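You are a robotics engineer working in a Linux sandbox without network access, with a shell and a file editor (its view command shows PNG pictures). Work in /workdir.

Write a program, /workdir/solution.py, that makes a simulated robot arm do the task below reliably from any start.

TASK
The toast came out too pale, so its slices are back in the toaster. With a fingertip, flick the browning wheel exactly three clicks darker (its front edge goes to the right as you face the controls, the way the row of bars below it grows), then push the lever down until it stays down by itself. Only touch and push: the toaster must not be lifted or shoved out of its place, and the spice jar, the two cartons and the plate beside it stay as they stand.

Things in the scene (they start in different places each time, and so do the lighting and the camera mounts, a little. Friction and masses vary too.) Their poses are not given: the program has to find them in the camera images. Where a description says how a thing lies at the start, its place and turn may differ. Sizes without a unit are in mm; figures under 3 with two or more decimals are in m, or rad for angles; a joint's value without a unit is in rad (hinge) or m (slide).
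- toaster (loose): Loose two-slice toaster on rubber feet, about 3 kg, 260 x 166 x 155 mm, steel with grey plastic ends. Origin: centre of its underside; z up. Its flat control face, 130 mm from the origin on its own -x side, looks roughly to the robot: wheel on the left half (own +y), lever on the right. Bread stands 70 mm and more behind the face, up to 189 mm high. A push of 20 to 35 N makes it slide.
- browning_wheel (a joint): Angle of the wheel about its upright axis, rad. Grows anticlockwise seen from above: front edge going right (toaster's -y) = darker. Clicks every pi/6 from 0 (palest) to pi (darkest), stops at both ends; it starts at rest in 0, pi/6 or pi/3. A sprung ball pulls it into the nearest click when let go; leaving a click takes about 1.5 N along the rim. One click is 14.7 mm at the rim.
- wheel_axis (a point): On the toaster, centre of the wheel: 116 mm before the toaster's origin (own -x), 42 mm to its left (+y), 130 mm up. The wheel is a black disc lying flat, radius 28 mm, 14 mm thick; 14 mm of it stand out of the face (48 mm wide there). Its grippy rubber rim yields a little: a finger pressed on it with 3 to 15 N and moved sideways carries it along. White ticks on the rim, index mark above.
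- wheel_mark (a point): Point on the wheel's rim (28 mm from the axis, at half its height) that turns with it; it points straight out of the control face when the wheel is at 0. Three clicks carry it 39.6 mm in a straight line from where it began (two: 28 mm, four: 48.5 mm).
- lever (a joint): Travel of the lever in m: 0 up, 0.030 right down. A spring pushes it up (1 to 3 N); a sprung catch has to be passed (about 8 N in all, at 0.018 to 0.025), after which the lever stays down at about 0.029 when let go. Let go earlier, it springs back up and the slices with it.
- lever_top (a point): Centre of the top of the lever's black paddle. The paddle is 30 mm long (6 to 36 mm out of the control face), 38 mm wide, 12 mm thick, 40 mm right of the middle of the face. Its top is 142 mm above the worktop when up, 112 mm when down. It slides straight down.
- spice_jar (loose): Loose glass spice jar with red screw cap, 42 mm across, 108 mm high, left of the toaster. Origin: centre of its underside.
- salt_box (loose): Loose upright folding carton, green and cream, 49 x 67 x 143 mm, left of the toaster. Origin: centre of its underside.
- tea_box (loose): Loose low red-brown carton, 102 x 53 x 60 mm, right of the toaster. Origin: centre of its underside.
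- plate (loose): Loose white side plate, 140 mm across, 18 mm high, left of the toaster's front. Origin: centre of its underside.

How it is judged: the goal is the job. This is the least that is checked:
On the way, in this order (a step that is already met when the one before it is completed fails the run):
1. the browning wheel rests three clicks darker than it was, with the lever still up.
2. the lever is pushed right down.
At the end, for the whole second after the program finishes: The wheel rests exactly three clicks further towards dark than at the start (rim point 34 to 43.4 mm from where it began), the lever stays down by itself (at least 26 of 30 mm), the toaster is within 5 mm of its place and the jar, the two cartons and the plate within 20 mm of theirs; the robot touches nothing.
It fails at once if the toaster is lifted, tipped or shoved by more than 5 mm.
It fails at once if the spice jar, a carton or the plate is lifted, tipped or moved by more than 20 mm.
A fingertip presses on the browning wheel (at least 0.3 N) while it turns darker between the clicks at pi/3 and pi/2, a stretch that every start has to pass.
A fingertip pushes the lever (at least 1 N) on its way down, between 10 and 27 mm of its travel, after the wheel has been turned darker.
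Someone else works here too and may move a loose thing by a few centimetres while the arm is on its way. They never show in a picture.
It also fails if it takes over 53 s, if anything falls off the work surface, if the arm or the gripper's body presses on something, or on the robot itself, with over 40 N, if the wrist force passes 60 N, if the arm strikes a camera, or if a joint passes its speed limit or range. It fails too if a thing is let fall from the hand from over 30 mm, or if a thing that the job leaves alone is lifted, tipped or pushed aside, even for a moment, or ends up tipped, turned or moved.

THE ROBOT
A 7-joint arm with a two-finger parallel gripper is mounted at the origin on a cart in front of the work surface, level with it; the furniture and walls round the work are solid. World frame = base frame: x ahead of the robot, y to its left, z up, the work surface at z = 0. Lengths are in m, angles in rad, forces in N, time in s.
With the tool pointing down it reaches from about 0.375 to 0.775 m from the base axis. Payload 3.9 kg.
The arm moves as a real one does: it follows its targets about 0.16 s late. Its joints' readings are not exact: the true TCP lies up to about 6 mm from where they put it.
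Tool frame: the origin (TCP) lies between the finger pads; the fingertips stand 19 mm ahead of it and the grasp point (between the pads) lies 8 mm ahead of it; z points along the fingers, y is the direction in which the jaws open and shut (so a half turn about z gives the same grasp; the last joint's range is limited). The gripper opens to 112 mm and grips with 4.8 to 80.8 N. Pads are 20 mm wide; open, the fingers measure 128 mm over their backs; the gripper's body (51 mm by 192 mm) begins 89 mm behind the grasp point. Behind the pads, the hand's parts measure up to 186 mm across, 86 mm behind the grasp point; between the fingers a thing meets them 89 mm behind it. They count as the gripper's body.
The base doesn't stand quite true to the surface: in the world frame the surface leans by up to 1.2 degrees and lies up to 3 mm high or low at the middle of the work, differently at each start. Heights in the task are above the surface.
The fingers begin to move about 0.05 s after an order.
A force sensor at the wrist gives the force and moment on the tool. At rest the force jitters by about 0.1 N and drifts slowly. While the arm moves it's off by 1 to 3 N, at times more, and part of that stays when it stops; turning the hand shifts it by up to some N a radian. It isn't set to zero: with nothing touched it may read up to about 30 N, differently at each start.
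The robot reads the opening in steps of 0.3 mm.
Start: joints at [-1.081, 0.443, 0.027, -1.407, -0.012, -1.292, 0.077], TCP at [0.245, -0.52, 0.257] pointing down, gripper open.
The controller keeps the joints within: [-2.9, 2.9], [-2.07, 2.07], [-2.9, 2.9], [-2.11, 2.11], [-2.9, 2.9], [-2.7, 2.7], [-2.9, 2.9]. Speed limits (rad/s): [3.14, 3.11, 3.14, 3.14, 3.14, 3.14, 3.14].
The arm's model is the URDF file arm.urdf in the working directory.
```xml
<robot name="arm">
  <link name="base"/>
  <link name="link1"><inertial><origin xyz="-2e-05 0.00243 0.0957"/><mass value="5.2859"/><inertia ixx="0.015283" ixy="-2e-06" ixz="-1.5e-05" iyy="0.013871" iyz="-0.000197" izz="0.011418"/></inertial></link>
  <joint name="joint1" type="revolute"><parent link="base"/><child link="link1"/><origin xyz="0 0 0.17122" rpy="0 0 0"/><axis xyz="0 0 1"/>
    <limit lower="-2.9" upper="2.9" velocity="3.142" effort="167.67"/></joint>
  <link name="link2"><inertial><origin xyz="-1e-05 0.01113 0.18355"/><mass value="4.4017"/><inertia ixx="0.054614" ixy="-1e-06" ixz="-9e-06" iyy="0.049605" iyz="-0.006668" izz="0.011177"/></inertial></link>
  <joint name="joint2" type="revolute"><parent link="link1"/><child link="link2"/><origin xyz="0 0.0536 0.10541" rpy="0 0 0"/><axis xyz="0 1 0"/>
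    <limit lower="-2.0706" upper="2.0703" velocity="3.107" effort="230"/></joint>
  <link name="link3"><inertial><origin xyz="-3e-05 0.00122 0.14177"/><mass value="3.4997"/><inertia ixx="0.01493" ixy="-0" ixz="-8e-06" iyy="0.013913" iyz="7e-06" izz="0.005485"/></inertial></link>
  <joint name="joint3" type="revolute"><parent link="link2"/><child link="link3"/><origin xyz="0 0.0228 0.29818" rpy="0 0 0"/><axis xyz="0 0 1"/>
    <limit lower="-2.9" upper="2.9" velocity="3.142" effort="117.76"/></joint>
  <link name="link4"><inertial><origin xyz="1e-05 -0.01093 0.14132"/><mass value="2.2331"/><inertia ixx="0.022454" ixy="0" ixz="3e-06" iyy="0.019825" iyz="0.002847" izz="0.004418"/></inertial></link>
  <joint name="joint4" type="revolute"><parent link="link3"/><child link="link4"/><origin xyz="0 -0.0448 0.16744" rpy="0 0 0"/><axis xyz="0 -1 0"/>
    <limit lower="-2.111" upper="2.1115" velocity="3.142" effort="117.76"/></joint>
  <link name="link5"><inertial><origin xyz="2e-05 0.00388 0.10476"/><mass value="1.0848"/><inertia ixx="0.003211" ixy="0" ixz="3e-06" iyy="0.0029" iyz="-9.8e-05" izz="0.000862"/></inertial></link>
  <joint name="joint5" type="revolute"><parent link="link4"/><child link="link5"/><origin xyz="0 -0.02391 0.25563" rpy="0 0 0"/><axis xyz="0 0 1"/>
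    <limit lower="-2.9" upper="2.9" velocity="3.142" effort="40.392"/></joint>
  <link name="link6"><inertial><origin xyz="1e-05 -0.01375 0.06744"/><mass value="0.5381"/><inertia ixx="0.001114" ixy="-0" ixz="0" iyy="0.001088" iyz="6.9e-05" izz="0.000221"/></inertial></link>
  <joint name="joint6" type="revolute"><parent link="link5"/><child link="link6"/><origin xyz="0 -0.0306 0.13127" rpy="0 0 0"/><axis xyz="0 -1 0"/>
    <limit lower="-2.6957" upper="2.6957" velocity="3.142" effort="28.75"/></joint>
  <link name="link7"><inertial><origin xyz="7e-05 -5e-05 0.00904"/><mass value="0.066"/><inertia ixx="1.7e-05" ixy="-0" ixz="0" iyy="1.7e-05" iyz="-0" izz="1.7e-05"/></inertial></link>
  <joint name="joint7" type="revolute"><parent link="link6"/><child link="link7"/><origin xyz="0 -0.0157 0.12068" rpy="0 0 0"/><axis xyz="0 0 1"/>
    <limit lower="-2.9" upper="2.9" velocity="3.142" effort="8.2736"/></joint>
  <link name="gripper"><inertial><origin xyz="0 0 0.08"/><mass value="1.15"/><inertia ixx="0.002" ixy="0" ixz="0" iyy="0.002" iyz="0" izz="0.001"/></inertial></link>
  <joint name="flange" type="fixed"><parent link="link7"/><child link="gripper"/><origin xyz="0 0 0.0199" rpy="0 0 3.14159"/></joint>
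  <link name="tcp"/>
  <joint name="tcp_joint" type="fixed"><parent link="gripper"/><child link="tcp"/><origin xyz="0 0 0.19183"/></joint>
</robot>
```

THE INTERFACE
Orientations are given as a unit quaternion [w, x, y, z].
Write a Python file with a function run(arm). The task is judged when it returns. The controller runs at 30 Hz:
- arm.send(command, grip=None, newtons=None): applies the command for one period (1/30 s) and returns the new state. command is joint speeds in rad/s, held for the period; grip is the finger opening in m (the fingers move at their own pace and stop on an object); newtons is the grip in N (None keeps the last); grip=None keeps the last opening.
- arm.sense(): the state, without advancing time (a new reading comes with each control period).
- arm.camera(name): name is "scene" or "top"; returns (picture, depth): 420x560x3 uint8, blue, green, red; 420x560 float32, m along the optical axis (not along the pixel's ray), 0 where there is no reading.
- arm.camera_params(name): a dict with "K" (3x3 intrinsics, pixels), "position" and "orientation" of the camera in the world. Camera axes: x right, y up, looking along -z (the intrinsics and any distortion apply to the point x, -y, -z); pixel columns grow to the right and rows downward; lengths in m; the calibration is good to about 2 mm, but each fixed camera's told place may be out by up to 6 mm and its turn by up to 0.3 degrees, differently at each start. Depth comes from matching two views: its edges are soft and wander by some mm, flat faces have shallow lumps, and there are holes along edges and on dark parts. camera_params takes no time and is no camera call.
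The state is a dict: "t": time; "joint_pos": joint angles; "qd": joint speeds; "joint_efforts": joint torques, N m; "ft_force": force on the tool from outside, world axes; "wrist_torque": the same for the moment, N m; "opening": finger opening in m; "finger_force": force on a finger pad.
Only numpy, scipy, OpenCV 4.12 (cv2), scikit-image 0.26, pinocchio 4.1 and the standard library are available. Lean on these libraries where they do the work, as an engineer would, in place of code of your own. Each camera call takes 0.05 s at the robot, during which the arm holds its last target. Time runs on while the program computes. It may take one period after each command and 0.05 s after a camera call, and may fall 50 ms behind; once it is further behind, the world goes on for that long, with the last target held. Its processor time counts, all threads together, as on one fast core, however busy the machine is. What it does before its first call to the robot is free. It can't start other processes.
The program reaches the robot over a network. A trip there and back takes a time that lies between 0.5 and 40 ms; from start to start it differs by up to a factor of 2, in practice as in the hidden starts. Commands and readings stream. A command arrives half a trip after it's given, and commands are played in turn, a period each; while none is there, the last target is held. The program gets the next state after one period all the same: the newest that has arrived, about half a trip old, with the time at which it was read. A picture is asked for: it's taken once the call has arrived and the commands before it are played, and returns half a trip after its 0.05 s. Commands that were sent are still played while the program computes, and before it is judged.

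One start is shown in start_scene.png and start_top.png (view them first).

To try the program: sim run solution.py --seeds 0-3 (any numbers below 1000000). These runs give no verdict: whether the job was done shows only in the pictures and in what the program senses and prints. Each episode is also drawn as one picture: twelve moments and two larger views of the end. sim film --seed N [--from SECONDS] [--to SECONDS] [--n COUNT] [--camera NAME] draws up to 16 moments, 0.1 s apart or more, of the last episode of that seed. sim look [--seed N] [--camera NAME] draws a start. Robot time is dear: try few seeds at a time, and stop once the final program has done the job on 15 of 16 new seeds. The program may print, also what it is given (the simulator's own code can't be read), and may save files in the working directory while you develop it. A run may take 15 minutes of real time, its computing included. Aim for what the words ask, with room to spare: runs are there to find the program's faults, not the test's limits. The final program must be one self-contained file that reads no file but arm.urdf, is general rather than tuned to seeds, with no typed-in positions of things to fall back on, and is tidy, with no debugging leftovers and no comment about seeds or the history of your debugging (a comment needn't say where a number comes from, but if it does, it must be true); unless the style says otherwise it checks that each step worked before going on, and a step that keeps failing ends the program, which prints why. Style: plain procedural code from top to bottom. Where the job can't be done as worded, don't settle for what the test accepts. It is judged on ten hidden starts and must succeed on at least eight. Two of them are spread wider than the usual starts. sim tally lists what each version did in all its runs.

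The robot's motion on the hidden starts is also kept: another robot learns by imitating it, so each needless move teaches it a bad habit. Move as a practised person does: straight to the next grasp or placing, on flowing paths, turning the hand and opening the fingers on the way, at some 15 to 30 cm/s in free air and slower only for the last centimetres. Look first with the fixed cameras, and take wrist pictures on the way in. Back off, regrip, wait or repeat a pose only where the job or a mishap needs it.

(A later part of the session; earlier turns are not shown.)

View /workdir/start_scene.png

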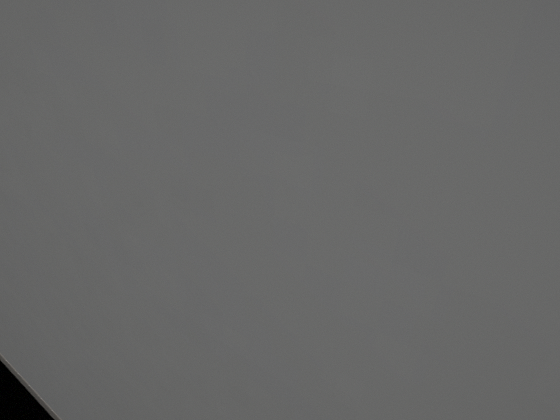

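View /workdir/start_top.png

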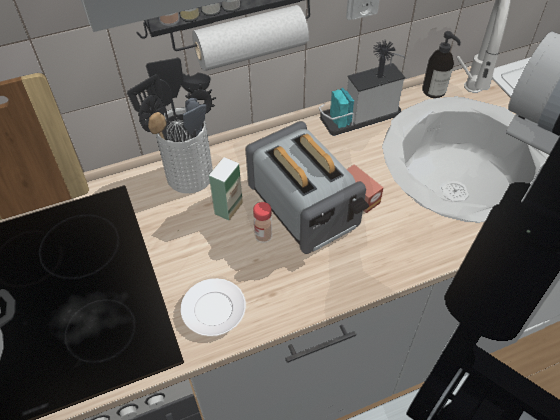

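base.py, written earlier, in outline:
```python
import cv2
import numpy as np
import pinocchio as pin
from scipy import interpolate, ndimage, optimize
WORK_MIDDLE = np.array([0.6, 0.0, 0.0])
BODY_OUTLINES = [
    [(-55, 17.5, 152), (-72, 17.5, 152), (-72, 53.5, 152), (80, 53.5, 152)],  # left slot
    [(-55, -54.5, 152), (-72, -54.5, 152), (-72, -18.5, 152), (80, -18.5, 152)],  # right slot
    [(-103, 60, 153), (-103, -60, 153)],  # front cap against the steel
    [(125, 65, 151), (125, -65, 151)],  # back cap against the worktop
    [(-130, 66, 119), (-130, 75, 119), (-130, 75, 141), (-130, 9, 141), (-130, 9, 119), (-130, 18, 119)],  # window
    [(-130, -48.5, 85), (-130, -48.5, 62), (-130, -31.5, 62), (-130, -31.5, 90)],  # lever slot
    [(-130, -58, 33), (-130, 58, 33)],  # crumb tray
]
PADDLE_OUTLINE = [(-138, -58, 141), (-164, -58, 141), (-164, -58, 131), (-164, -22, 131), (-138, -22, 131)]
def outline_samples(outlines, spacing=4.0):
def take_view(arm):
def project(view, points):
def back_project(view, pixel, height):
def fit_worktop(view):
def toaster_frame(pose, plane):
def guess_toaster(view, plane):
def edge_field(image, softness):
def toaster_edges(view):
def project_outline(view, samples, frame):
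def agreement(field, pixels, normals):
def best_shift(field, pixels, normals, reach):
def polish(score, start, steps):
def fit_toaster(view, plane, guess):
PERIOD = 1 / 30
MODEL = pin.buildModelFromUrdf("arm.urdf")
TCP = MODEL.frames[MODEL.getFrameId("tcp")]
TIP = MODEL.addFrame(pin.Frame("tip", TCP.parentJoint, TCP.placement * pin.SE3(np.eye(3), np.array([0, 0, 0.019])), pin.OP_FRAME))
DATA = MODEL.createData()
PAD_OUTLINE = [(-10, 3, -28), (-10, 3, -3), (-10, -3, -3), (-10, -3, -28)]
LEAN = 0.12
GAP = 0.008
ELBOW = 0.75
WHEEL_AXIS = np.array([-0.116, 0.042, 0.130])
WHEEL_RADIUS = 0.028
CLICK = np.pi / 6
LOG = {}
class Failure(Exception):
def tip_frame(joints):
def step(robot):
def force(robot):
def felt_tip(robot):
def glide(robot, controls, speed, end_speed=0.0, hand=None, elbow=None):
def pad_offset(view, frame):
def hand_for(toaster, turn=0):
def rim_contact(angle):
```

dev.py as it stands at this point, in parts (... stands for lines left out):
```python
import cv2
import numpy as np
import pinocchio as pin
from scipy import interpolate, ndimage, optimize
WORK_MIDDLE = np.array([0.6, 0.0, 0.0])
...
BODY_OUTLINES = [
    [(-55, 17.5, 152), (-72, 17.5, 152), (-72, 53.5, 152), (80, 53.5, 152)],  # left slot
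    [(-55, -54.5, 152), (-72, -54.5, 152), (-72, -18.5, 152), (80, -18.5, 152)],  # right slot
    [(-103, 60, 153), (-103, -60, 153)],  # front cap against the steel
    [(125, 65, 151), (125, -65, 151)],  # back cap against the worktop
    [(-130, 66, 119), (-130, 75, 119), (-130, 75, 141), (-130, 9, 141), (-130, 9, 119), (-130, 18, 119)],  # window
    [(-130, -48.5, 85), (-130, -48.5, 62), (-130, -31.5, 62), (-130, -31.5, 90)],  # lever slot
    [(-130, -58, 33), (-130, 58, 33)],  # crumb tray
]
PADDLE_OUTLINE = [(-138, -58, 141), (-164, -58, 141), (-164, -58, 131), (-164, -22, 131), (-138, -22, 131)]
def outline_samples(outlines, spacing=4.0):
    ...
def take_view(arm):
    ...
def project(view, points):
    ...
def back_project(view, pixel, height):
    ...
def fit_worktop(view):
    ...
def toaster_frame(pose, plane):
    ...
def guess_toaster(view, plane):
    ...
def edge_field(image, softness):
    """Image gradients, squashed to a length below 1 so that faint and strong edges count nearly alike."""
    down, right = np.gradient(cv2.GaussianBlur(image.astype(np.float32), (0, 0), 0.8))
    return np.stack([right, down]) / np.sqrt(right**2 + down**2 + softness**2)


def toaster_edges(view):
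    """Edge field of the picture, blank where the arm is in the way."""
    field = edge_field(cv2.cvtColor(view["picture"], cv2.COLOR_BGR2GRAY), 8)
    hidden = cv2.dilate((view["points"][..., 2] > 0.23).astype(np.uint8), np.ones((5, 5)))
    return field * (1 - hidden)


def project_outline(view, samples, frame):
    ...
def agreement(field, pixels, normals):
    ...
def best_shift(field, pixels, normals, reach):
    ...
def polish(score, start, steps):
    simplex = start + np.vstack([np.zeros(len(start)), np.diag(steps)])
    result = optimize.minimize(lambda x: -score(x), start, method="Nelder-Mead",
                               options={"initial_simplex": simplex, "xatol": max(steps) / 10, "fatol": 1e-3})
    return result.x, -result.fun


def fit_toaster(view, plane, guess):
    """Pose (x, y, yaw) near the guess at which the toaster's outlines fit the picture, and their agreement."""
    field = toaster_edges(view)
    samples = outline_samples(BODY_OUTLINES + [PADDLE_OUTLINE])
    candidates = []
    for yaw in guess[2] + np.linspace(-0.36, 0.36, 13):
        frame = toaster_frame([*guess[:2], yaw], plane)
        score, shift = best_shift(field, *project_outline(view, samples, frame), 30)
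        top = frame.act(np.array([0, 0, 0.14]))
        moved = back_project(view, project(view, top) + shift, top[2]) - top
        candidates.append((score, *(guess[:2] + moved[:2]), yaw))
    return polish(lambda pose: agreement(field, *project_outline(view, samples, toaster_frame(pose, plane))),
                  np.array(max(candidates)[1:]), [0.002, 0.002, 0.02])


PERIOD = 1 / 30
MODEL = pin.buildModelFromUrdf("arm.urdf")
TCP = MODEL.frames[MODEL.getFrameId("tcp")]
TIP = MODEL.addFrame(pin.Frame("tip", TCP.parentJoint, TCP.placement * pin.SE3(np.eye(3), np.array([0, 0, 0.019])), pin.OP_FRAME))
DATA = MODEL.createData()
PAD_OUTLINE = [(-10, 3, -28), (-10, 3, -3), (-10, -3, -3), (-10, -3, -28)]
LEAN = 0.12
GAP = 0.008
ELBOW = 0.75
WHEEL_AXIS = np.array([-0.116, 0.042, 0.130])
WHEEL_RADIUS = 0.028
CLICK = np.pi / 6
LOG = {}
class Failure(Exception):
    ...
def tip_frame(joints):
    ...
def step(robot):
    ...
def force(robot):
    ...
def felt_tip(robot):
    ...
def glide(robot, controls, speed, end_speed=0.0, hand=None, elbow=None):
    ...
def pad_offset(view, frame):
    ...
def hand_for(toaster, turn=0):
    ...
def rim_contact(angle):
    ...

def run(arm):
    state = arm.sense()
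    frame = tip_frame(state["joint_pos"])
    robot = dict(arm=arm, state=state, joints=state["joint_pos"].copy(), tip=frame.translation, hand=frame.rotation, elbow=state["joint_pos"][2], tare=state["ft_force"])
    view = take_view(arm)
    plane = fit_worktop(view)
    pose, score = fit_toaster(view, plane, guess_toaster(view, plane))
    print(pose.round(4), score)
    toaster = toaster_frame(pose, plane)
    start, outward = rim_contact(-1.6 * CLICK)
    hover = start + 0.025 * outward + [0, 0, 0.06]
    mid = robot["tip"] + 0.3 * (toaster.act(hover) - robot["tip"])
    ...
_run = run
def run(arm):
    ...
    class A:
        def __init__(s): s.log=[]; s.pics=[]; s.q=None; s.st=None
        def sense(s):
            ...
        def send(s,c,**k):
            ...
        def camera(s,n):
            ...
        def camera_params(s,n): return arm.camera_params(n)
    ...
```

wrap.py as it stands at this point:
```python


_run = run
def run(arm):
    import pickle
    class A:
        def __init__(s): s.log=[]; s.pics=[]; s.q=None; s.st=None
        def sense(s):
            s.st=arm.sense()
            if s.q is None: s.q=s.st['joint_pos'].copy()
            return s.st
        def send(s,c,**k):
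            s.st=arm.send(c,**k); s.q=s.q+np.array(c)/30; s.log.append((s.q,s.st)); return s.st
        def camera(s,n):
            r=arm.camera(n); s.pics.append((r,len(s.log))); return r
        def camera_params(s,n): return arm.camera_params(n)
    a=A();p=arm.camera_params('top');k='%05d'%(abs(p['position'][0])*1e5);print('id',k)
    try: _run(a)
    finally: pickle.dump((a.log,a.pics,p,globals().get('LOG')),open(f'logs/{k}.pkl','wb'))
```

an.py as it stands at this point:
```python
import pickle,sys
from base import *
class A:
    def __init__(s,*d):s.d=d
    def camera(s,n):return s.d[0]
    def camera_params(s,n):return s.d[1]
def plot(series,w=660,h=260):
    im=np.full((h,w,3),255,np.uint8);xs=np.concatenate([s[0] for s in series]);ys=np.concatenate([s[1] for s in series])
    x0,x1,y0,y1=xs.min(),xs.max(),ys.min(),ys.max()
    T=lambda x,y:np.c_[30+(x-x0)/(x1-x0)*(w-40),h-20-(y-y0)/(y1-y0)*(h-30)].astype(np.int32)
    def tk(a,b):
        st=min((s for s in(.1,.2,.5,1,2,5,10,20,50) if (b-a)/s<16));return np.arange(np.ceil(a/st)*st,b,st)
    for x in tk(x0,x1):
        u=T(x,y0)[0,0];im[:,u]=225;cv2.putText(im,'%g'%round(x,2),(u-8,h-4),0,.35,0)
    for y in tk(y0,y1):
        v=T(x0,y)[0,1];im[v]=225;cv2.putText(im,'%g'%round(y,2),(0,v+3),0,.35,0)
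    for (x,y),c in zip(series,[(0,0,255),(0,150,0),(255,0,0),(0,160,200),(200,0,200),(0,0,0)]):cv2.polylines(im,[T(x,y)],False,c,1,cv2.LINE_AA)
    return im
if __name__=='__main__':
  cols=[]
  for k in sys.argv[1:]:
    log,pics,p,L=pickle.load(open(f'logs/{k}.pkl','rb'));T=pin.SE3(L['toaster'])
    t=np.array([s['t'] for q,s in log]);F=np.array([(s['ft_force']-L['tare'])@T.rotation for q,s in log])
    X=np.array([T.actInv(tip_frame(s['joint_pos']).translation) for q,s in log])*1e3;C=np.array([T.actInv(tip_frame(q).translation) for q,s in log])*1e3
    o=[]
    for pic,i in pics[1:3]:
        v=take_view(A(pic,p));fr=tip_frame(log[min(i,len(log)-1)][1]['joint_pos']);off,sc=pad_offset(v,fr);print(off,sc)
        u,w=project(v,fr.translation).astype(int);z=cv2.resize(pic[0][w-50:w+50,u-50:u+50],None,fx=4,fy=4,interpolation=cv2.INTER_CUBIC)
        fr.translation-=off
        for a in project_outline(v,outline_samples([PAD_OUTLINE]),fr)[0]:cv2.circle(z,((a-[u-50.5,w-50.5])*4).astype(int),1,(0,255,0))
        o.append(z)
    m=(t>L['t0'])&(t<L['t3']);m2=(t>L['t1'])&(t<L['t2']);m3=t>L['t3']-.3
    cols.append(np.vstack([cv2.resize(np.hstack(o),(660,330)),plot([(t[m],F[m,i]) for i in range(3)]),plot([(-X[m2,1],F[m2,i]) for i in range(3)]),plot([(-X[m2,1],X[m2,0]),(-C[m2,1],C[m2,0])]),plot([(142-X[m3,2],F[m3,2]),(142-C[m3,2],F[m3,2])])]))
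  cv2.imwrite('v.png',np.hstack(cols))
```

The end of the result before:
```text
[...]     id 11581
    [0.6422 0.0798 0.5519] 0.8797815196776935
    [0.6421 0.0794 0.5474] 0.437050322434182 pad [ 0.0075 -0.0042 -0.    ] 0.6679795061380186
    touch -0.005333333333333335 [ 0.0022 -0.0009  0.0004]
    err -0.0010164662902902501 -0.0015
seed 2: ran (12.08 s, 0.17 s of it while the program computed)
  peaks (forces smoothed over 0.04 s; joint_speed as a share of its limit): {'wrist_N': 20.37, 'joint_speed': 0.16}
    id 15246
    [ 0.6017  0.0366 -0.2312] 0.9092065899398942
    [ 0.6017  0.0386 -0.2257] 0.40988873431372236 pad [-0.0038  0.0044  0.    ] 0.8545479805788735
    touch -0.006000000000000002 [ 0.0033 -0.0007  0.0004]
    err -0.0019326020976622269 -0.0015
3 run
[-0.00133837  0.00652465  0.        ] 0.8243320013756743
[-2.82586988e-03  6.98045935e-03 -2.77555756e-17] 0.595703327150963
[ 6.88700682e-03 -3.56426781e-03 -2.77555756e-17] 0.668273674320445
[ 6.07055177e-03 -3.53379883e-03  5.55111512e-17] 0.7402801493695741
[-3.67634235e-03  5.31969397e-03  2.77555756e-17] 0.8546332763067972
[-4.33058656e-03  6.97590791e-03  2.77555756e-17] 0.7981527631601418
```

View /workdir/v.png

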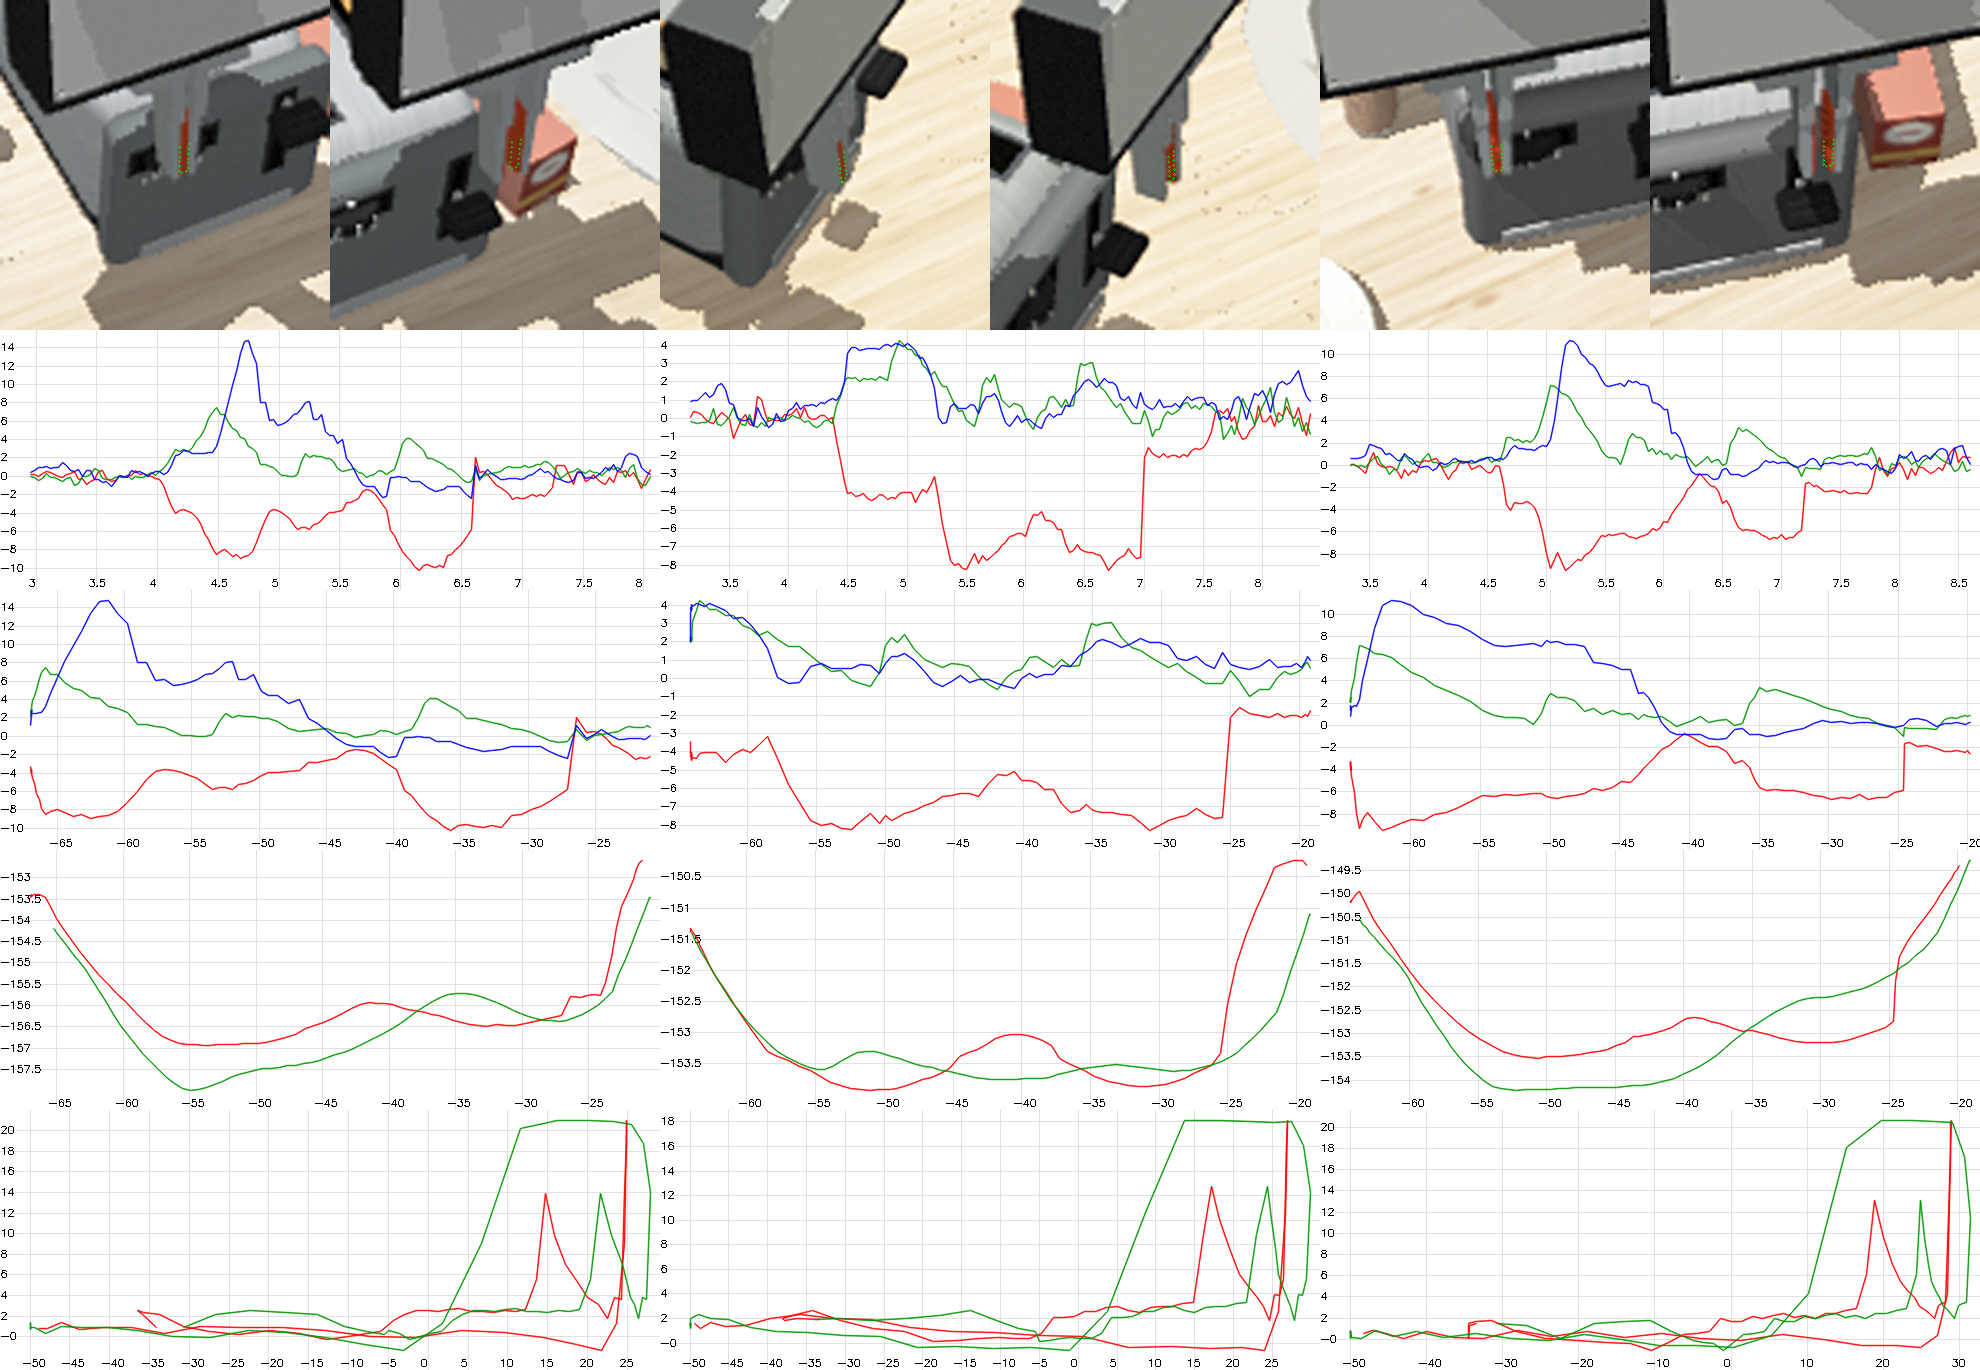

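```bash
cd /workdir; cat > solution.py <<'E'
"""Turn the toaster's browning wheel three clicks darker, then push its lever down.

The top camera finds the toaster (the scene camera faces a wall). Just above the wheel a second
picture shows whether the toaster is still in place, and where the fingertips really are. One
stroke of the fingertips then rolls the wheel while the wrist sensor counts the clicks.
"""
import cv2
import numpy as np
import pinocchio as pin
from scipy import interpolate, ndimage, optimize, signal

PERIOD = 1 / 30
TRIES = 3
WORK_MIDDLE = np.array([0.6, 0.0, 0.0])
UP = np.array([0.0, 0.0, 1.0])

# The arm, with a frame at the middle of the fingertips' end.
MODEL = pin.buildModelFromUrdf("arm.urdf")
TCP = MODEL.frames[MODEL.getFrameId("tcp")]
TIP = MODEL.addFrame(pin.Frame("tip", TCP.parentJoint, TCP.placement * pin.SE3(np.eye(3), 0.019 * UP), pin.OP_FRAME))
DATA = MODEL.createData()
ELBOW = 0.75  # joint 3: swings the elbow out of the camera's view
LEAN = 0.12  # the hand leans over the toaster a little, which lets the arm work closer to its base
FINGER_WIDTH = 0.020
FINGER_THICKNESS = 0.008
FINGER_GAP = 0.008  # slightly parted fingers give the wheel a longer flat to roll on

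# The toaster in its own frame.
WHEEL_AXIS = np.array([-0.116, 0.042, 0.130])
WHEEL_RADIUS = 0.028
CLICK = WHEEL_RADIUS * np.pi / 6  # along the rim
CLICKS_WANTED = 3
LEVER_TOP = np.array([-0.153, -0.040, 0.142])  # where the fingertips push
LEVER_CATCH = 0.018
LEVER_TRAVEL = 0.030

# Outlines in mm. Seen from the camera, each runs with its darker (the pads: redder) side on the right.
BODY_OUTLINES = [
    [(-55, 17.5, 152), (-72, 17.5, 152), (-72, 53.5, 152), (80, 53.5, 152)],  # left slot
    [(-55, -54.5, 152), (-72, -54.5, 152), (-72, -18.5, 152), (80, -18.5, 152)],  # right slot
    [(-103, 60, 153), (-103, -60, 153)],  # front cap against the steel
    [(125, 65, 151), (125, -65, 151)],  # back cap against the worktop
    [(-130, 66, 119), (-130, 75, 119), (-130, 75, 141), (-130, 9, 141), (-130, 9, 119), (-130, 18, 119)],  # window
    [(-130, -48.5, 85), (-130, -48.5, 62), (-130, -31.5, 62), (-130, -31.5, 90)],  # lever's slit
    [(-130, -58, 33), (-130, 58, 33)],  # crumb tray
]
PADDLE_OUTLINE = [(-138, -58, 141), (-164, -58, 141), (-164, -58, 131), (-164, -22, 131), (-138, -22, 131)]
PAD_OUTLINE = [(-10, 3, -28), (-10, 3, -3), (-10, -3, -3), (-10, -3, -28)]  # shut pads, in the tip's frame


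# ---------------------------------------------------------------- seeing

def take_view(arm):
    """A picture from the top camera, with a world point for each pixel (NaN where there is no depth)."""
    picture, depth = arm.camera("top")
    params = arm.camera_params("top")
    rotation = pin.Quaternion(*params["orientation"]).matrix() @ np.diag([1, -1, -1])
    to_image = params["K"] @ rotation.T
    rows, cols = np.indices(depth.shape, np.float32)
    depth = np.where(depth > 0, depth, np.nan)
    points = cv2.transform(np.dstack([cols * depth, rows * depth, depth]),
                           np.c_[np.linalg.inv(to_image), params["position"]])
    return {"picture": picture, "points": points, "to_image": to_image, "eye": params["position"]}


def project(view, points):
    seen = (points - view["eye"]) @ view["to_image"].T
    return seen[..., :2] / seen[..., 2:]


def level_move(view, point, shift):
    """The level move of a point that shifts it by so many pixels."""
    ray = np.linalg.solve(view["to_image"], [*(project(view, point) + shift), 1])
    return view["eye"] + ray * (point[2] - view["eye"][2]) / ray[2] - point


def fit_worktop(view):
    """Slopes of the worktop along x and y, and the height at which the camera sees its middle."""
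    points = view["points"][::3, ::3].reshape(-1, 3) - WORK_MIDDLE
    points = points[np.all(np.abs(points) < [0.22, 0.35, 0.03], axis=1)]
    design = np.c_[points[:, :2], np.ones(len(points))]
    inliers = np.ones(len(points), bool)
    for _ in range(5):
        plane = np.linalg.lstsq(design[inliers], points[inliers, 2], rcond=None)[0]
        inliers = np.abs(points[:, 2] - design @ plane) < 0.007
    return plane


def toaster_frame(pose, plane):
    """Frame of a toaster at (x, y, yaw). The worktop's middle is nearer to z = 0 than the camera can tell."""
    x, y, yaw = pose
    rotation = pin.exp3(np.array([plane[1], -plane[0], 0])) @ pin.exp3(yaw * UP)
    return pin.SE3(rotation, np.array([x, y, plane[:2] @ ([x, y] - WORK_MIDDLE[:2])]))


def guess_toaster(view, plane):
    """Rough (x, y, yaw) of the largest broad patch as high as the toaster's top, or None."""
    cell, reach = 0.005, np.array([0.3, 0.35])
    points = view["points"].reshape(-1, 3) - WORK_MIDDLE
    heights = points[:, 2] - points[:, :2] @ plane[:2] - plane[2]
    points = points[(heights > 0.125) & (heights < 0.2), :2]
    cells = ((points[np.all(np.abs(points) < reach, axis=1)] + reach) / cell).astype(int)
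    grid = np.zeros((2 * reach / cell).astype(int) + 2, np.uint8)
    grid[tuple(cells.T)] = 1
    grid = ndimage.binary_fill_holes(cv2.morphologyEx(grid, cv2.MORPH_CLOSE, np.ones((3, 3)))).astype(np.uint8)
    grid = cv2.morphologyEx(grid, cv2.MORPH_OPEN, cv2.getStructuringElement(cv2.MORPH_ELLIPSE, (21, 21)))
    labels, count = ndimage.label(grid)
    if count == 0:
        return None
    patch = (np.argwhere(labels == 1 + np.argmax(np.bincount(labels.ravel())[1:])) + 0.5) * cell - reach
    long_axis = np.linalg.eigh(np.cov(patch.T))[1][:, 1]
    return np.r_[patch.mean(axis=0) + WORK_MIDDLE[:2], np.arctan(long_axis[1] / long_axis[0])]


def edge_field(image, softness):
    """Image gradients, squashed to a length below 1 so that faint and strong edges count nearly alike."""
    down, right = np.gradient(cv2.GaussianBlur(image.astype(np.float32), (0, 0), 0.8))
    return np.stack([right, down]) / np.sqrt(right**2 + down**2 + softness**2)


def scene_edges(view):
    """Edge field of the picture, blank where the arm is in the way."""
    hidden = cv2.dilate((view["points"][..., 2] > 0.23).astype(np.uint8), np.ones((5, 5)))
    return edge_field(cv2.cvtColor(view["picture"], cv2.COLOR_BGR2GRAY), 8) * (1 - hidden)


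def sample_outlines(outlines, spacing):
    """Points (m) every few mm along the outlines, and the direction in which each runs."""
    points, directions = [], []
    for line in outlines:
        line = np.array(line, float)
        for a, b in zip(line, line[1:]):
            length = np.linalg.norm(b - a)
            count = max(1, round(length / spacing))
            points += [(a + (i + 0.5) / count * (b - a)) / 1000 for i in range(count)]
            directions += [(b - a) / length] * count
    return np.array(points), np.array(directions)


def project_outline(view, samples, frame):
    """Pixels of an outline's samples and, at each, the direction in which the picture should get brighter."""
    points, directions = samples
    pixels = project(view, points @ frame.rotation.T + frame.translation)
    along = project(view, (points + 1e-3 * directions) @ frame.rotation.T + frame.translation) - pixels
    return pixels, along[:, ::-1] * [1, -1] / np.linalg.norm(along, axis=1, keepdims=True)


def agreement(field, pixels, normals):
    """How well the edges follow an outline, from -1 to 1."""
    gradients = [ndimage.map_coordinates(part, pixels.T[::-1], order=1) for part in field]
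    return np.mean(np.sum(np.transpose(gradients) * normals, axis=1))


def best_shift(field, pixels, normals, reach):
    """The highest agreement among whole-pixel shifts of an outline, and that shift."""
    windows = np.lib.stride_tricks.sliding_window_view(field, (2 * reach + 1,) * 2, axis=(1, 2))
    cols, rows = np.clip(np.round(pixels).astype(int) - reach, 0, np.array(windows.shape[2:0:-1]) - 1).T
    scores = np.tensordot(normals.T.astype(np.float32), windows[:, rows, cols], 2) / len(pixels)
    row, col = np.unravel_index(np.argmax(scores), scores.shape)
    return scores[row, col], np.array([col, row], float) - reach


def polish(score, start, steps):
    """Climb from the start to the nearest top of the score; returns the place and the score."""
    options = {"initial_simplex": start + np.vstack([np.zeros(len(start)), np.diag(steps)]),
               "xatol": max(steps) / 10, "fatol": 1e-3}
    result = optimize.minimize(lambda x: -score(x), start, method="Nelder-Mead", options=options)
    return result.x, -result.fun


def fit_toaster(view, plane, guess):
    """The (x, y, yaw) around the guess at which the toaster's outlines fit best, and their agreement."""
    field = scene_edges(view)
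    samples = sample_outlines(BODY_OUTLINES + [PADDLE_OUTLINE], 4)
    candidates = []
    for yaw in guess[2] + np.linspace(-0.36, 0.36, 13):
        frame = toaster_frame([*guess[:2], yaw], plane)
        score, shift = best_shift(field, *project_outline(view, samples, frame), 32)
        candidates.append((score, *(guess[:2] + level_move(view, frame.act(0.14 * UP), shift)[:2]), yaw))
    return polish(lambda pose: agreement(field, *project_outline(view, samples, toaster_frame(pose, plane))),
                  np.array(max(candidates)[1:]), [0.002, 0.002, 0.02])


def find_toaster(arm):
    """The worktop's plane and the toaster's (x, y, yaw), which is None if it isn't seen."""
    for _ in range(TRIES):
        view = take_view(arm)
        plane = fit_worktop(view)
        guess = guess_toaster(view, plane)
        if guess is not None:
            pose, score = fit_toaster(view, plane, guess)
            if score > 0.55:
                return plane, pose
    return plane, None


def camera_to_arm(view, tip):
    """What to add to a place seen by the camera to get the arm's own figures for it, from the red pads."""
    blue, green, red = cv2.split(view["picture"].astype(np.float32))
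    field = edge_field((2 * green - red - blue) / (red + green + blue + 30), 0.05)
    pixels, normals = project_outline(view, sample_outlines([PAD_OUTLINE], 2), tip)
    _, shift = best_shift(field, pixels, normals, 9)
    shift, score = polish(lambda s: agreement(field, pixels + s, normals), shift, [0.6, 0.6])
    if score < 0.45:
        print("The pads are not to be seen; going by the camera's calibration and by touch.")
        return np.zeros(3)
    return -level_move(view, tip.translation, shift)


def lever_seen_up(view, frame):
    """Whether the paddle shows at the top of its travel rather than at the bottom."""
    field = scene_edges(view)
    points, directions = sample_outlines([PADDLE_OUTLINE], 2)
    up, down = (best_shift(field, *project_outline(view, (points - drop * UP, directions), frame), 1)[0]
                for drop in (0, LEVER_TRAVEL))
    return up > max(0.5, down + 0.2)


# ---------------------------------------------------------------- moving

def tip_frame(joints):
    pin.framesForwardKinematics(MODEL, DATA, joints)
    return DATA.oMf[TIP].copy()


def step(robot):
    """Steer for one period towards the wanted tip, hand and elbow; at a joint limit the elbow gives way first."""
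    joints = robot["joints"].copy()
    low = np.maximum(MODEL.lowerPositionLimit + 0.04, joints - 2.0 * PERIOD)
    high = np.minimum(MODEL.upperPositionLimit - 0.04, joints + 2.0 * PERIOD)
    weights = np.array([3000] * 3 + [100] * 3 + [3])
    for _ in range(2):
        tip = tip_frame(joints)
        error = np.r_[robot["tip"] - tip.translation, pin.log3(robot["hand"] @ tip.rotation.T),
                      robot["elbow"] - joints[2]]
        jacobian = np.vstack([pin.computeFrameJacobian(MODEL, DATA, joints, TIP, pin.LOCAL_WORLD_ALIGNED),
                              np.eye(7)[2]])
        joints += optimize.lsq_linear(weights[:, None] * jacobian, weights * error,
                                      (low - joints, high - joints), method="bvls").x
    robot["state"] = robot["arm"].send((joints - robot["joints"]) / PERIOD, grip=robot["opening"], newtons=80)
    robot["joints"] = joints


def settle(robot):
    """Let the arm catch up with its target."""
    for _ in range(4):
        step(robot)


def felt_force(robot, toaster):
    return (robot["state"]["ft_force"] - robot["tare"]) @ toaster.rotation


def felt_tip(robot, toaster):
    return toaster.actInv(tip_frame(robot["state"]["joint_pos"]).translation)


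def glide(robot, controls, speed, end_speed=0.0, hand=None, max_force=np.inf):
    """Follow a Bezier curve to the last control point, turning the hand on the way. False if it bumps."""
    curve = interpolate.BPoly(np.array([robot["tip"], *controls])[:, None], [0, 1])(np.linspace(0, 1, 200))
    lengths = np.r_[0, np.cumsum(np.linalg.norm(np.diff(curve, axis=0), axis=1))]
    first_hand, first_elbow = robot["hand"], robot["elbow"]
    turn = np.zeros(3) if hand is None else pin.log3(hand @ first_hand.T)
    done = pace = 0.0
    while done < lengths[-1]:
        pace = min(pace + 0.7 * PERIOD, speed, np.sqrt(end_speed**2 + 2 * 0.5 * (lengths[-1] - done)))
        done = min(done + pace * PERIOD, lengths[-1])
        share = np.sin(np.pi / 2 * done / lengths[-1]) ** 2
        robot["tip"] = np.array([np.interp(done, lengths, axis) for axis in curve.T])
        robot["hand"] = pin.exp3(share * turn) @ first_hand
        robot["elbow"] = first_elbow + share * (ELBOW - first_elbow)
        step(robot)
        if np.linalg.norm(robot["state"]["ft_force"] - robot["tare"]) > max_force:
            return False
    return True


def working_hand(toaster):
    """Fingers down and side by side along the control face."""
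    return toaster.rotation @ pin.exp3(np.array([0, LEAN, 0])) @ np.diag([1, -1, -1])


# ---------------------------------------------------------------- the wheel

def on_rim(rolled):
    """Place of the tip and the rim's outward normal when the fingers have rolled so far right of the middle.

    The rim rolls across the fingers' flat; beyond it, a finger's corner goes round with the rim.
    """
    half_flat = FINGER_THICKNESS + FINGER_GAP / 2
    on_flat = np.clip(rolled, -half_flat, half_flat)
    angle = (rolled - on_flat) / WHEEL_RADIUS
    outward = np.array([-np.cos(angle), -np.sin(angle), 0])
    into_gap = 0.0007 * np.exp(-(rolled / (0.6 * FINGER_GAP)) ** 2)  # the rim dips in between the fingers
    from_contact = [into_gap - FINGER_WIDTH / 2 - 0.017 * LEAN, -on_flat, -0.010]
    return WHEEL_AXIS + WHEEL_RADIUS * outward + from_contact, outward


def stroke_start(clicks):
    """A little left of an even stroke, since the grip on the rim fades towards the right."""
    return -(clicks / 2 + 0.07) * CLICK


def hover_point(toaster):
    """Before the wheel and higher than the toaster's body, so that it is safe wherever the toaster stands."""
    tip, outward = on_rim(stroke_start(CLICKS_WANTED))
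    return toaster.act(tip + 0.025 * outward + 0.06 * UP)


def hover_hand(pose, plane):
    """The working hand, but not turned so far left that the camera loses sight of the pads."""
    return working_hand(toaster_frame([*pose[:2], min(pose[2], 0.3)], plane))


def fly_to_wheel(robot, pose, plane):
    """One sweep round the base that comes in along the control face."""
    toaster = toaster_frame(pose, plane)
    start, goal = robot["tip"], hover_point(toaster)
    bulge = start + 0.3 * (goal - start) + 0.02 * UP
    bulge[:2] *= np.linalg.norm(start[:2]) / np.linalg.norm(bulge[:2])
    glide(robot, [bulge, goal + toaster.rotation @ [0, -0.12, 0.06], goal], 0.3, hand=hover_hand(pose, plane))


def look_from_hover(robot, pose, plane):
    """Look again and follow the toaster if it was moved. Returns its pose and its frame for the arm, or None."""
    for _ in range(TRIES + 1):
        settle(robot)
        before = robot["state"]
        view = take_view(robot["arm"])
        after = robot["arm"].sense()
        robot["tare"] = after["ft_force"]
        seen, score = fit_toaster(view, plane, pose)
        if score < 0.2:
            continue
        pose, toaster = seen, toaster_frame(seen, plane)
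        goal = hover_point(toaster)
        if np.linalg.norm(goal - robot["tip"]) < 0.012:
            toaster.translation += camera_to_arm(view, tip_frame((before["joint_pos"] + after["joint_pos"]) / 2))
            return pose, toaster
        print("The toaster has been moved; following it.")
        glide(robot, [goal], 0.2, hand=hover_hand(pose, plane))
    return pose, None


def touch_wheel(robot, toaster, rolled):
    """Swoop down until the rim is felt, and move the toaster's frame to fit. False if the rim isn't there."""
    tip, outward = on_rim(rolled)
    robot["opening"] = FINGER_GAP
    swoop = [tip + 0.024 * outward + 0.01 * UP, tip + 0.02 * outward, tip + 0.009 * outward]
    if not glide(robot, [toaster.act(p) for p in swoop], 0.15, 0.02, working_hand(toaster), max_force=9):
        return False
    forces = []
    for gap in np.arange(0.009, -0.018, -0.02 * PERIOD)[1:]:
        robot["tip"] = toaster.act(tip + gap * outward)
        step(robot)
        forces.append(robot["state"]["ft_force"])
        if len(forces) == 6:  # the hand has stopped turning and is still clear of the rim
            robot["tare"] = np.mean(forces[3:], axis=0)
        if len(forces) > 6 and felt_force(robot, toaster) @ outward > 2:
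            beyond = (felt_tip(robot, toaster) - tip) @ outward + 0.0014  # the rubber has yielded by now
            toaster.translation += toaster.rotation @ outward * beyond
            return True
    return False


def last_click(travels, drags):
    """How many clicks the wheel had made at the last one felt, and the travel there.

    As the ball drops into a click, it stops pulling and starts to resist: a step up in the drag.
    """
    cell, half_window = 0.00025, 10
    grid = np.arange(0, travels[-1], cell)
    drag = np.interp(grid, np.maximum.accumulate(travels), drags)
    steps = ndimage.correlate1d(drag, np.repeat([-1, 1], half_window) / half_window, mode="nearest")
    steps[grid < 0.6 * CLICK] = 0
    count, place = 0, 0.0
    for peak in signal.find_peaks(steps, height=1.1, distance=0.72 * CLICK / cell)[0]:
        count += max(1, int((grid[peak] - place) / CLICK + 0.25))
        place = grid[peak]
    return count, place


def roll_wheel(robot, toaster, rolled, clicks):
    """Stroke the rim to the right with a steady press. Returns the number of clicks it has gone on."""
    travels, drags, presses = [0.0], [0.0], [0.0]
    gap, pace, to_go = -0.0015, 0.0, clicks * CLICK
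    previous = felt_tip(robot, toaster)
    while to_go > 0 and rolled < 2.1 * CLICK:
        pace = min(pace + 0.06 * PERIOD, 0.02)
        rolled += pace * PERIOD
        tip, outward = on_rim(rolled)
        robot["tip"] = toaster.act(tip + gap * outward)
        step(robot)
        here, force = felt_tip(robot, toaster), felt_force(robot, toaster)
        if np.linalg.norm(force[:2]) > 22:
            break
        outward = on_rim(rolled - pace * 0.16)[1]  # the arm is this far behind
        along = np.cross(UP, outward)
        travels.append(travels[-1] + (here - previous) @ along)
        drags.append(-force @ along)
        presses.append(force @ outward)
        previous = here
        gap += 0.0008 * (presses[-1] - np.interp(rolled, [-CLICK, -0.6 * CLICK], [4.5, 7.5])) * PERIOD
        count, place = last_click(travels, drags)
        to_go = (clicks - count) * CLICK - (travels[-1] - place) - (tip - here) @ along
    count, place = last_click(travels, drags)
    if count == 0 and travels[-1] > 1.6 * CLICK:
        return 0
    carried = np.sum(np.diff(travels) * ((np.array(travels) > place) & (np.array(presses) > 1))[1:])
    settle(robot)
    if presses[-1] > 1:
        carried += (felt_tip(robot, toaster) - previous) @ np.cross(UP, outward)
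    return count + round(carried / CLICK)


def leave_wheel(robot, toaster):
    """Control points that take the tip straight off the rim and then up."""
    here = toaster.actInv(robot["tip"])
    return [toaster.act(here + [-0.025, 0, 0]), toaster.act(here + [-0.02, 0, 0.055])]


# ---------------------------------------------------------------- the lever

def push_lever(robot, toaster):
    """Push down through the catch to the stop, then lift off. True if both were felt."""
    depth = LEVER_TOP[2] - toaster.actInv(robot["tip"])[2]
    stop, bottomed = None, False
    while depth < LEVER_TRAVEL + 0.014 and not bottomed:
        depth += (0.045 if stop is None else np.clip(8 * (stop - depth), 0.008, 0.045)) * PERIOD
        robot["tip"] = toaster.act(LEVER_TOP - depth * UP)
        step(robot)
        felt_depth, push = LEVER_TOP[2] - felt_tip(robot, toaster)[2], felt_force(robot, toaster)[2]
        if push > 25:
            break
        if stop is None and push > 5.5 and felt_depth > LEVER_CATCH - 0.012:
            stop = felt_depth + LEVER_TRAVEL - LEVER_CATCH - 0.001
        bottomed = stop is not None and felt_depth > stop - 0.003 and push > 6
    glide(robot, [toaster.act(LEVER_TOP + 0.01 * UP), toaster.act(LEVER_TOP + [-0.008, 0, 0.035])], 0.15)
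    return bottomed


# ---------------------------------------------------------------- the job

def run(arm):
    state = arm.sense()
    tip = tip_frame(state["joint_pos"])
    robot = {"arm": arm, "state": state, "joints": np.array(state["joint_pos"]), "tare": state["ft_force"],
             "tip": tip.translation, "hand": tip.rotation, "elbow": state["joint_pos"][2], "opening": 0.0}

    plane, pose = find_toaster(arm)
    if pose is None:
        print("Stopped: the toaster is not to be seen.")
        return
    fly_to_wheel(robot, pose, plane)

    clicks = 0
    for _ in range(TRIES):
        pose, toaster = look_from_hover(robot, pose, plane)
        if toaster is None:
            print("Stopped: lost sight of the toaster.")
            return
        start = stroke_start(CLICKS_WANTED - clicks)
        if touch_wheel(robot, toaster, start):
            clicks += roll_wheel(robot, toaster, start, CLICKS_WANTED - clicks)
        if clicks == CLICKS_WANTED:
            break
        print(f"The wheel has gone {clicks} clicks; backing off.")
        robot["opening"] = 0.0
        glide(robot, leave_wheel(robot, toaster) + [hover_point(toaster_frame(pose, plane))], 0.15,
              hand=hover_hand(pose, plane))
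        if clicks > CLICKS_WANTED:
            break
    if clicks != CLICKS_WANTED:
        print(f"Stopped: the wheel would not go exactly {CLICKS_WANTED} clicks.")
        return

    way = leave_wheel(robot, toaster) + [toaster.act(LEVER_TOP + 0.055 * UP)]
    for _ in range(TRIES):
        glide(robot, way + [toaster.act(LEVER_TOP + 0.005 * UP)], 0.15, 0.045)
        bottomed = push_lever(robot, toaster)
        settle(robot)
        view = take_view(arm)
        if bottomed and not lever_seen_up(view, toaster_frame(pose, plane)):
            print("Done: the wheel is three clicks darker and the lever is down.")
            return
        print("The lever has not latched.")
        seen, _ = fit_toaster(view, plane, pose)
        toaster = toaster * toaster_frame(pose, plane).actInv(toaster_frame(seen, plane))
        pose, way = seen, [toaster.act(LEVER_TOP + 0.035 * UP)]
    print("Stopped: the lever would not stay down.")
E
cat > wrap.py <<'E'


LOG={}
_run = run
def _hook(name,post):
    f=globals()[name]
    def g(*a,**k):
        t=a[0]['state']['t'] if isinstance(a[0],dict) and 'state' in a[0] else None
        r=f(*a,**k);post(a,r,t);return r
    globals()[name]=g
_hook('fit_toaster',lambda a,r,t:print('fit',r[0].round(4),round(r[1],2)))
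_hook('camera_to_arm',lambda a,r,t:print('pad',(r*1e3).round(1)))
_hook('look_from_hover',lambda a,r,t:LOG.update(t0=a[0]['state']['t'],pose=r[0],plane=a[2],T0=r[1].homogeneous))
_hook('touch_wheel',lambda a,r,t:LOG.update(t1=a[0]['state']['t'],tare=a[0]['tare'],toaster=a[1].homogeneous))
_hook('last_click',lambda a,r,t:LOG.update(lc=r,tr=list(a[0]),dr=list(a[1])))
_hook('roll_wheel',lambda a,r,t:(LOG.update(t2=a[0]['state']['t']),print('clicks',r,LOG['lc'])))
_hook('push_lever',lambda a,r,t:LOG.update(t3=t))
def run(arm):
    import pickle
    class A:
        def __init__(s): s.log=[]; s.pics=[]; s.q=None; s.st=None
        def sense(s):
            s.st=arm.sense()
            if s.q is None: s.q=s.st['joint_pos'].copy()
            return s.st
        def send(s,c,**k):
            s.st=arm.send(c,**k); s.q=s.q+np.array(c)/30; s.log.append((s.q,s.st)); return s.st
        def camera(s,n):
            r=arm.camera(n); s.pics.append((r,len(s.log))); return r
        def camera_params(s,n): return arm.camera_params(n)
    a=A();p=arm.camera_params('top');k='%05d'%(abs(p['position'][0])*1e5);print('id',k)
    try: _run(a)
    finally: pickle.dump((a.log,a.pics,p,LOG),open(f'logs/{k}.pkl','wb'))
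E
python3 - <<'E'
s=open('an.py').read()
s=s.replace('from base import *','from solution import *')
a=s.index("    for pic,i in pics[1:3]:");b=s.index("    m=(t>L")
s=s[:a]+'''    for pic,i in (pics[1],pics[-1]):
        v=take_view(A(pic,p));fr=tip_frame(log[i-1][1]['joint_pos'])
        u,w=project(v,fr.translation).astype(int);z=cv2.resize(pic[0][w-50:w+50,u-50:u+50],None,fx=4,fy=4,interpolation=cv2.INTER_CUBIC)
        if not o:
            fr.translation-=camera_to_arm(v,fr)
            for a in project_outline(v,sample_outlines([PAD_OUTLINE],4),fr)[0]:cv2.circle(z,((a-[u-50.5,w-50.5])*4).astype(int),1,(0,255,0))
        o.append(z)
    cv2.putText(o[0],k,(5,30),0,1,(0,255,255),2)
'''+'''    m=(t>L['t0'])&(t<L['t3']);m2=(t>L['t1'])&(t<L['t2']+.2);m3=t>L['t3']-.1
    al=np.r_[0,np.cumsum(np.linalg.norm(np.diff(X[m2,:2],axis=0),axis=1))]
    cols.append(np.vstack([cv2.resize(np.hstack(o),(480,240)),plot([(-X[m2,1],F[m2,i]) for i in range(3)]),plot([(np.array(L['tr'])*1e3,np.array(L['dr']))]),plot([(142-X[m3,2],F[m3,2])])]))
  while len(cols)%4:cols.append(cols[0]*0)
  cv2.imwrite('v.png',np.vstack([np.hstack(cols[i:i+4]) for i in range(0,len(cols),4)]))
'''
s=s.replace('w=660,h=260','w=480,h=200')
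open('an.py','w').write(s)
E
cat > go.sh <<'E'
cat solution.py wrap.py > dev.py; sim run dev.py --seeds $1 | grep -v -e drawn -e printed | tee out.txt; python3 an.py $(grep '^ *id ' out.txt | awk '{print $2}')
E
bash go.sh 3,8,16,18
```

View /workdir/v.png

```text
seed 3: ran (11.96 s, 0.63 s of it while the program computed)
  peaks (forces smoothed over 0.04 s; joint_speed as a share of its limit): {'wrist_N': 12.96, 'joint_speed': 0.18}
    id 15591
    fit [ 0.6253  0.0237 -0.6344] 0.86
    fit [ 0.6249  0.0233 -0.6346] 0.66
    pad [-0.4  7.2  0. ]
    clicks 3 (2, np.float64(0.029500000000000002))
    Done: the wheel is three clicks darker and the lever is down.
seed 8: ran (11.32 s, 0.39 s of it while the program computed)
  peaks (forces smoothed over 0.04 s; joint_speed as a share of its limit): {'wrist_N': 15.58, 'joint_speed': 0.17}
    id 15114
    fit [0.5723 0.0838 0.2146] 0.91
    fit [0.5724 0.0838 0.2136] 0.38
    pad [ 1.7  6.6 -0. ]
    clicks 3 (2, np.float64(0.02875))
    Done: the wheel is three clicks darker and the lever is down.
seed 16: ran (10.58 s, 0.19 s of it while the program computed)
  peaks (forces smoothed over 0.04 s; joint_speed as a share of its limit): {'wrist_N': 17.81, 'joint_speed': 0.17}
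    id 15702
    fit [ 0.5751 -0.0326 -0.071 ] 0.89
    fit [ 0.5748 -0.0311 -0.0642] 0.28
    pad [ 3.9  6.6 -0. ]
    clicks 3 (2, np.float64(0.029))
    Done: the wheel is three clicks darker and the lever is down.
seed 18: ran (11.33 s, 0.57 s of it while the program computed)
  peaks (forces smoothed over 0.04 s; joint_speed as a share of its limit): {'wrist_N': 13.33, 'joint_speed': 0.3}
    id 18266
    fit [0.5604 0.0454 0.1539] 0.89
    fit [0.5604 0.0456 0.1566] 0.36
    pad [ 3.2 -3.7 -0. ]
    clicks 3 (2, np.float64(0.031))
    Done: the wheel is three clicks darker and the lever is down.
4 run
```

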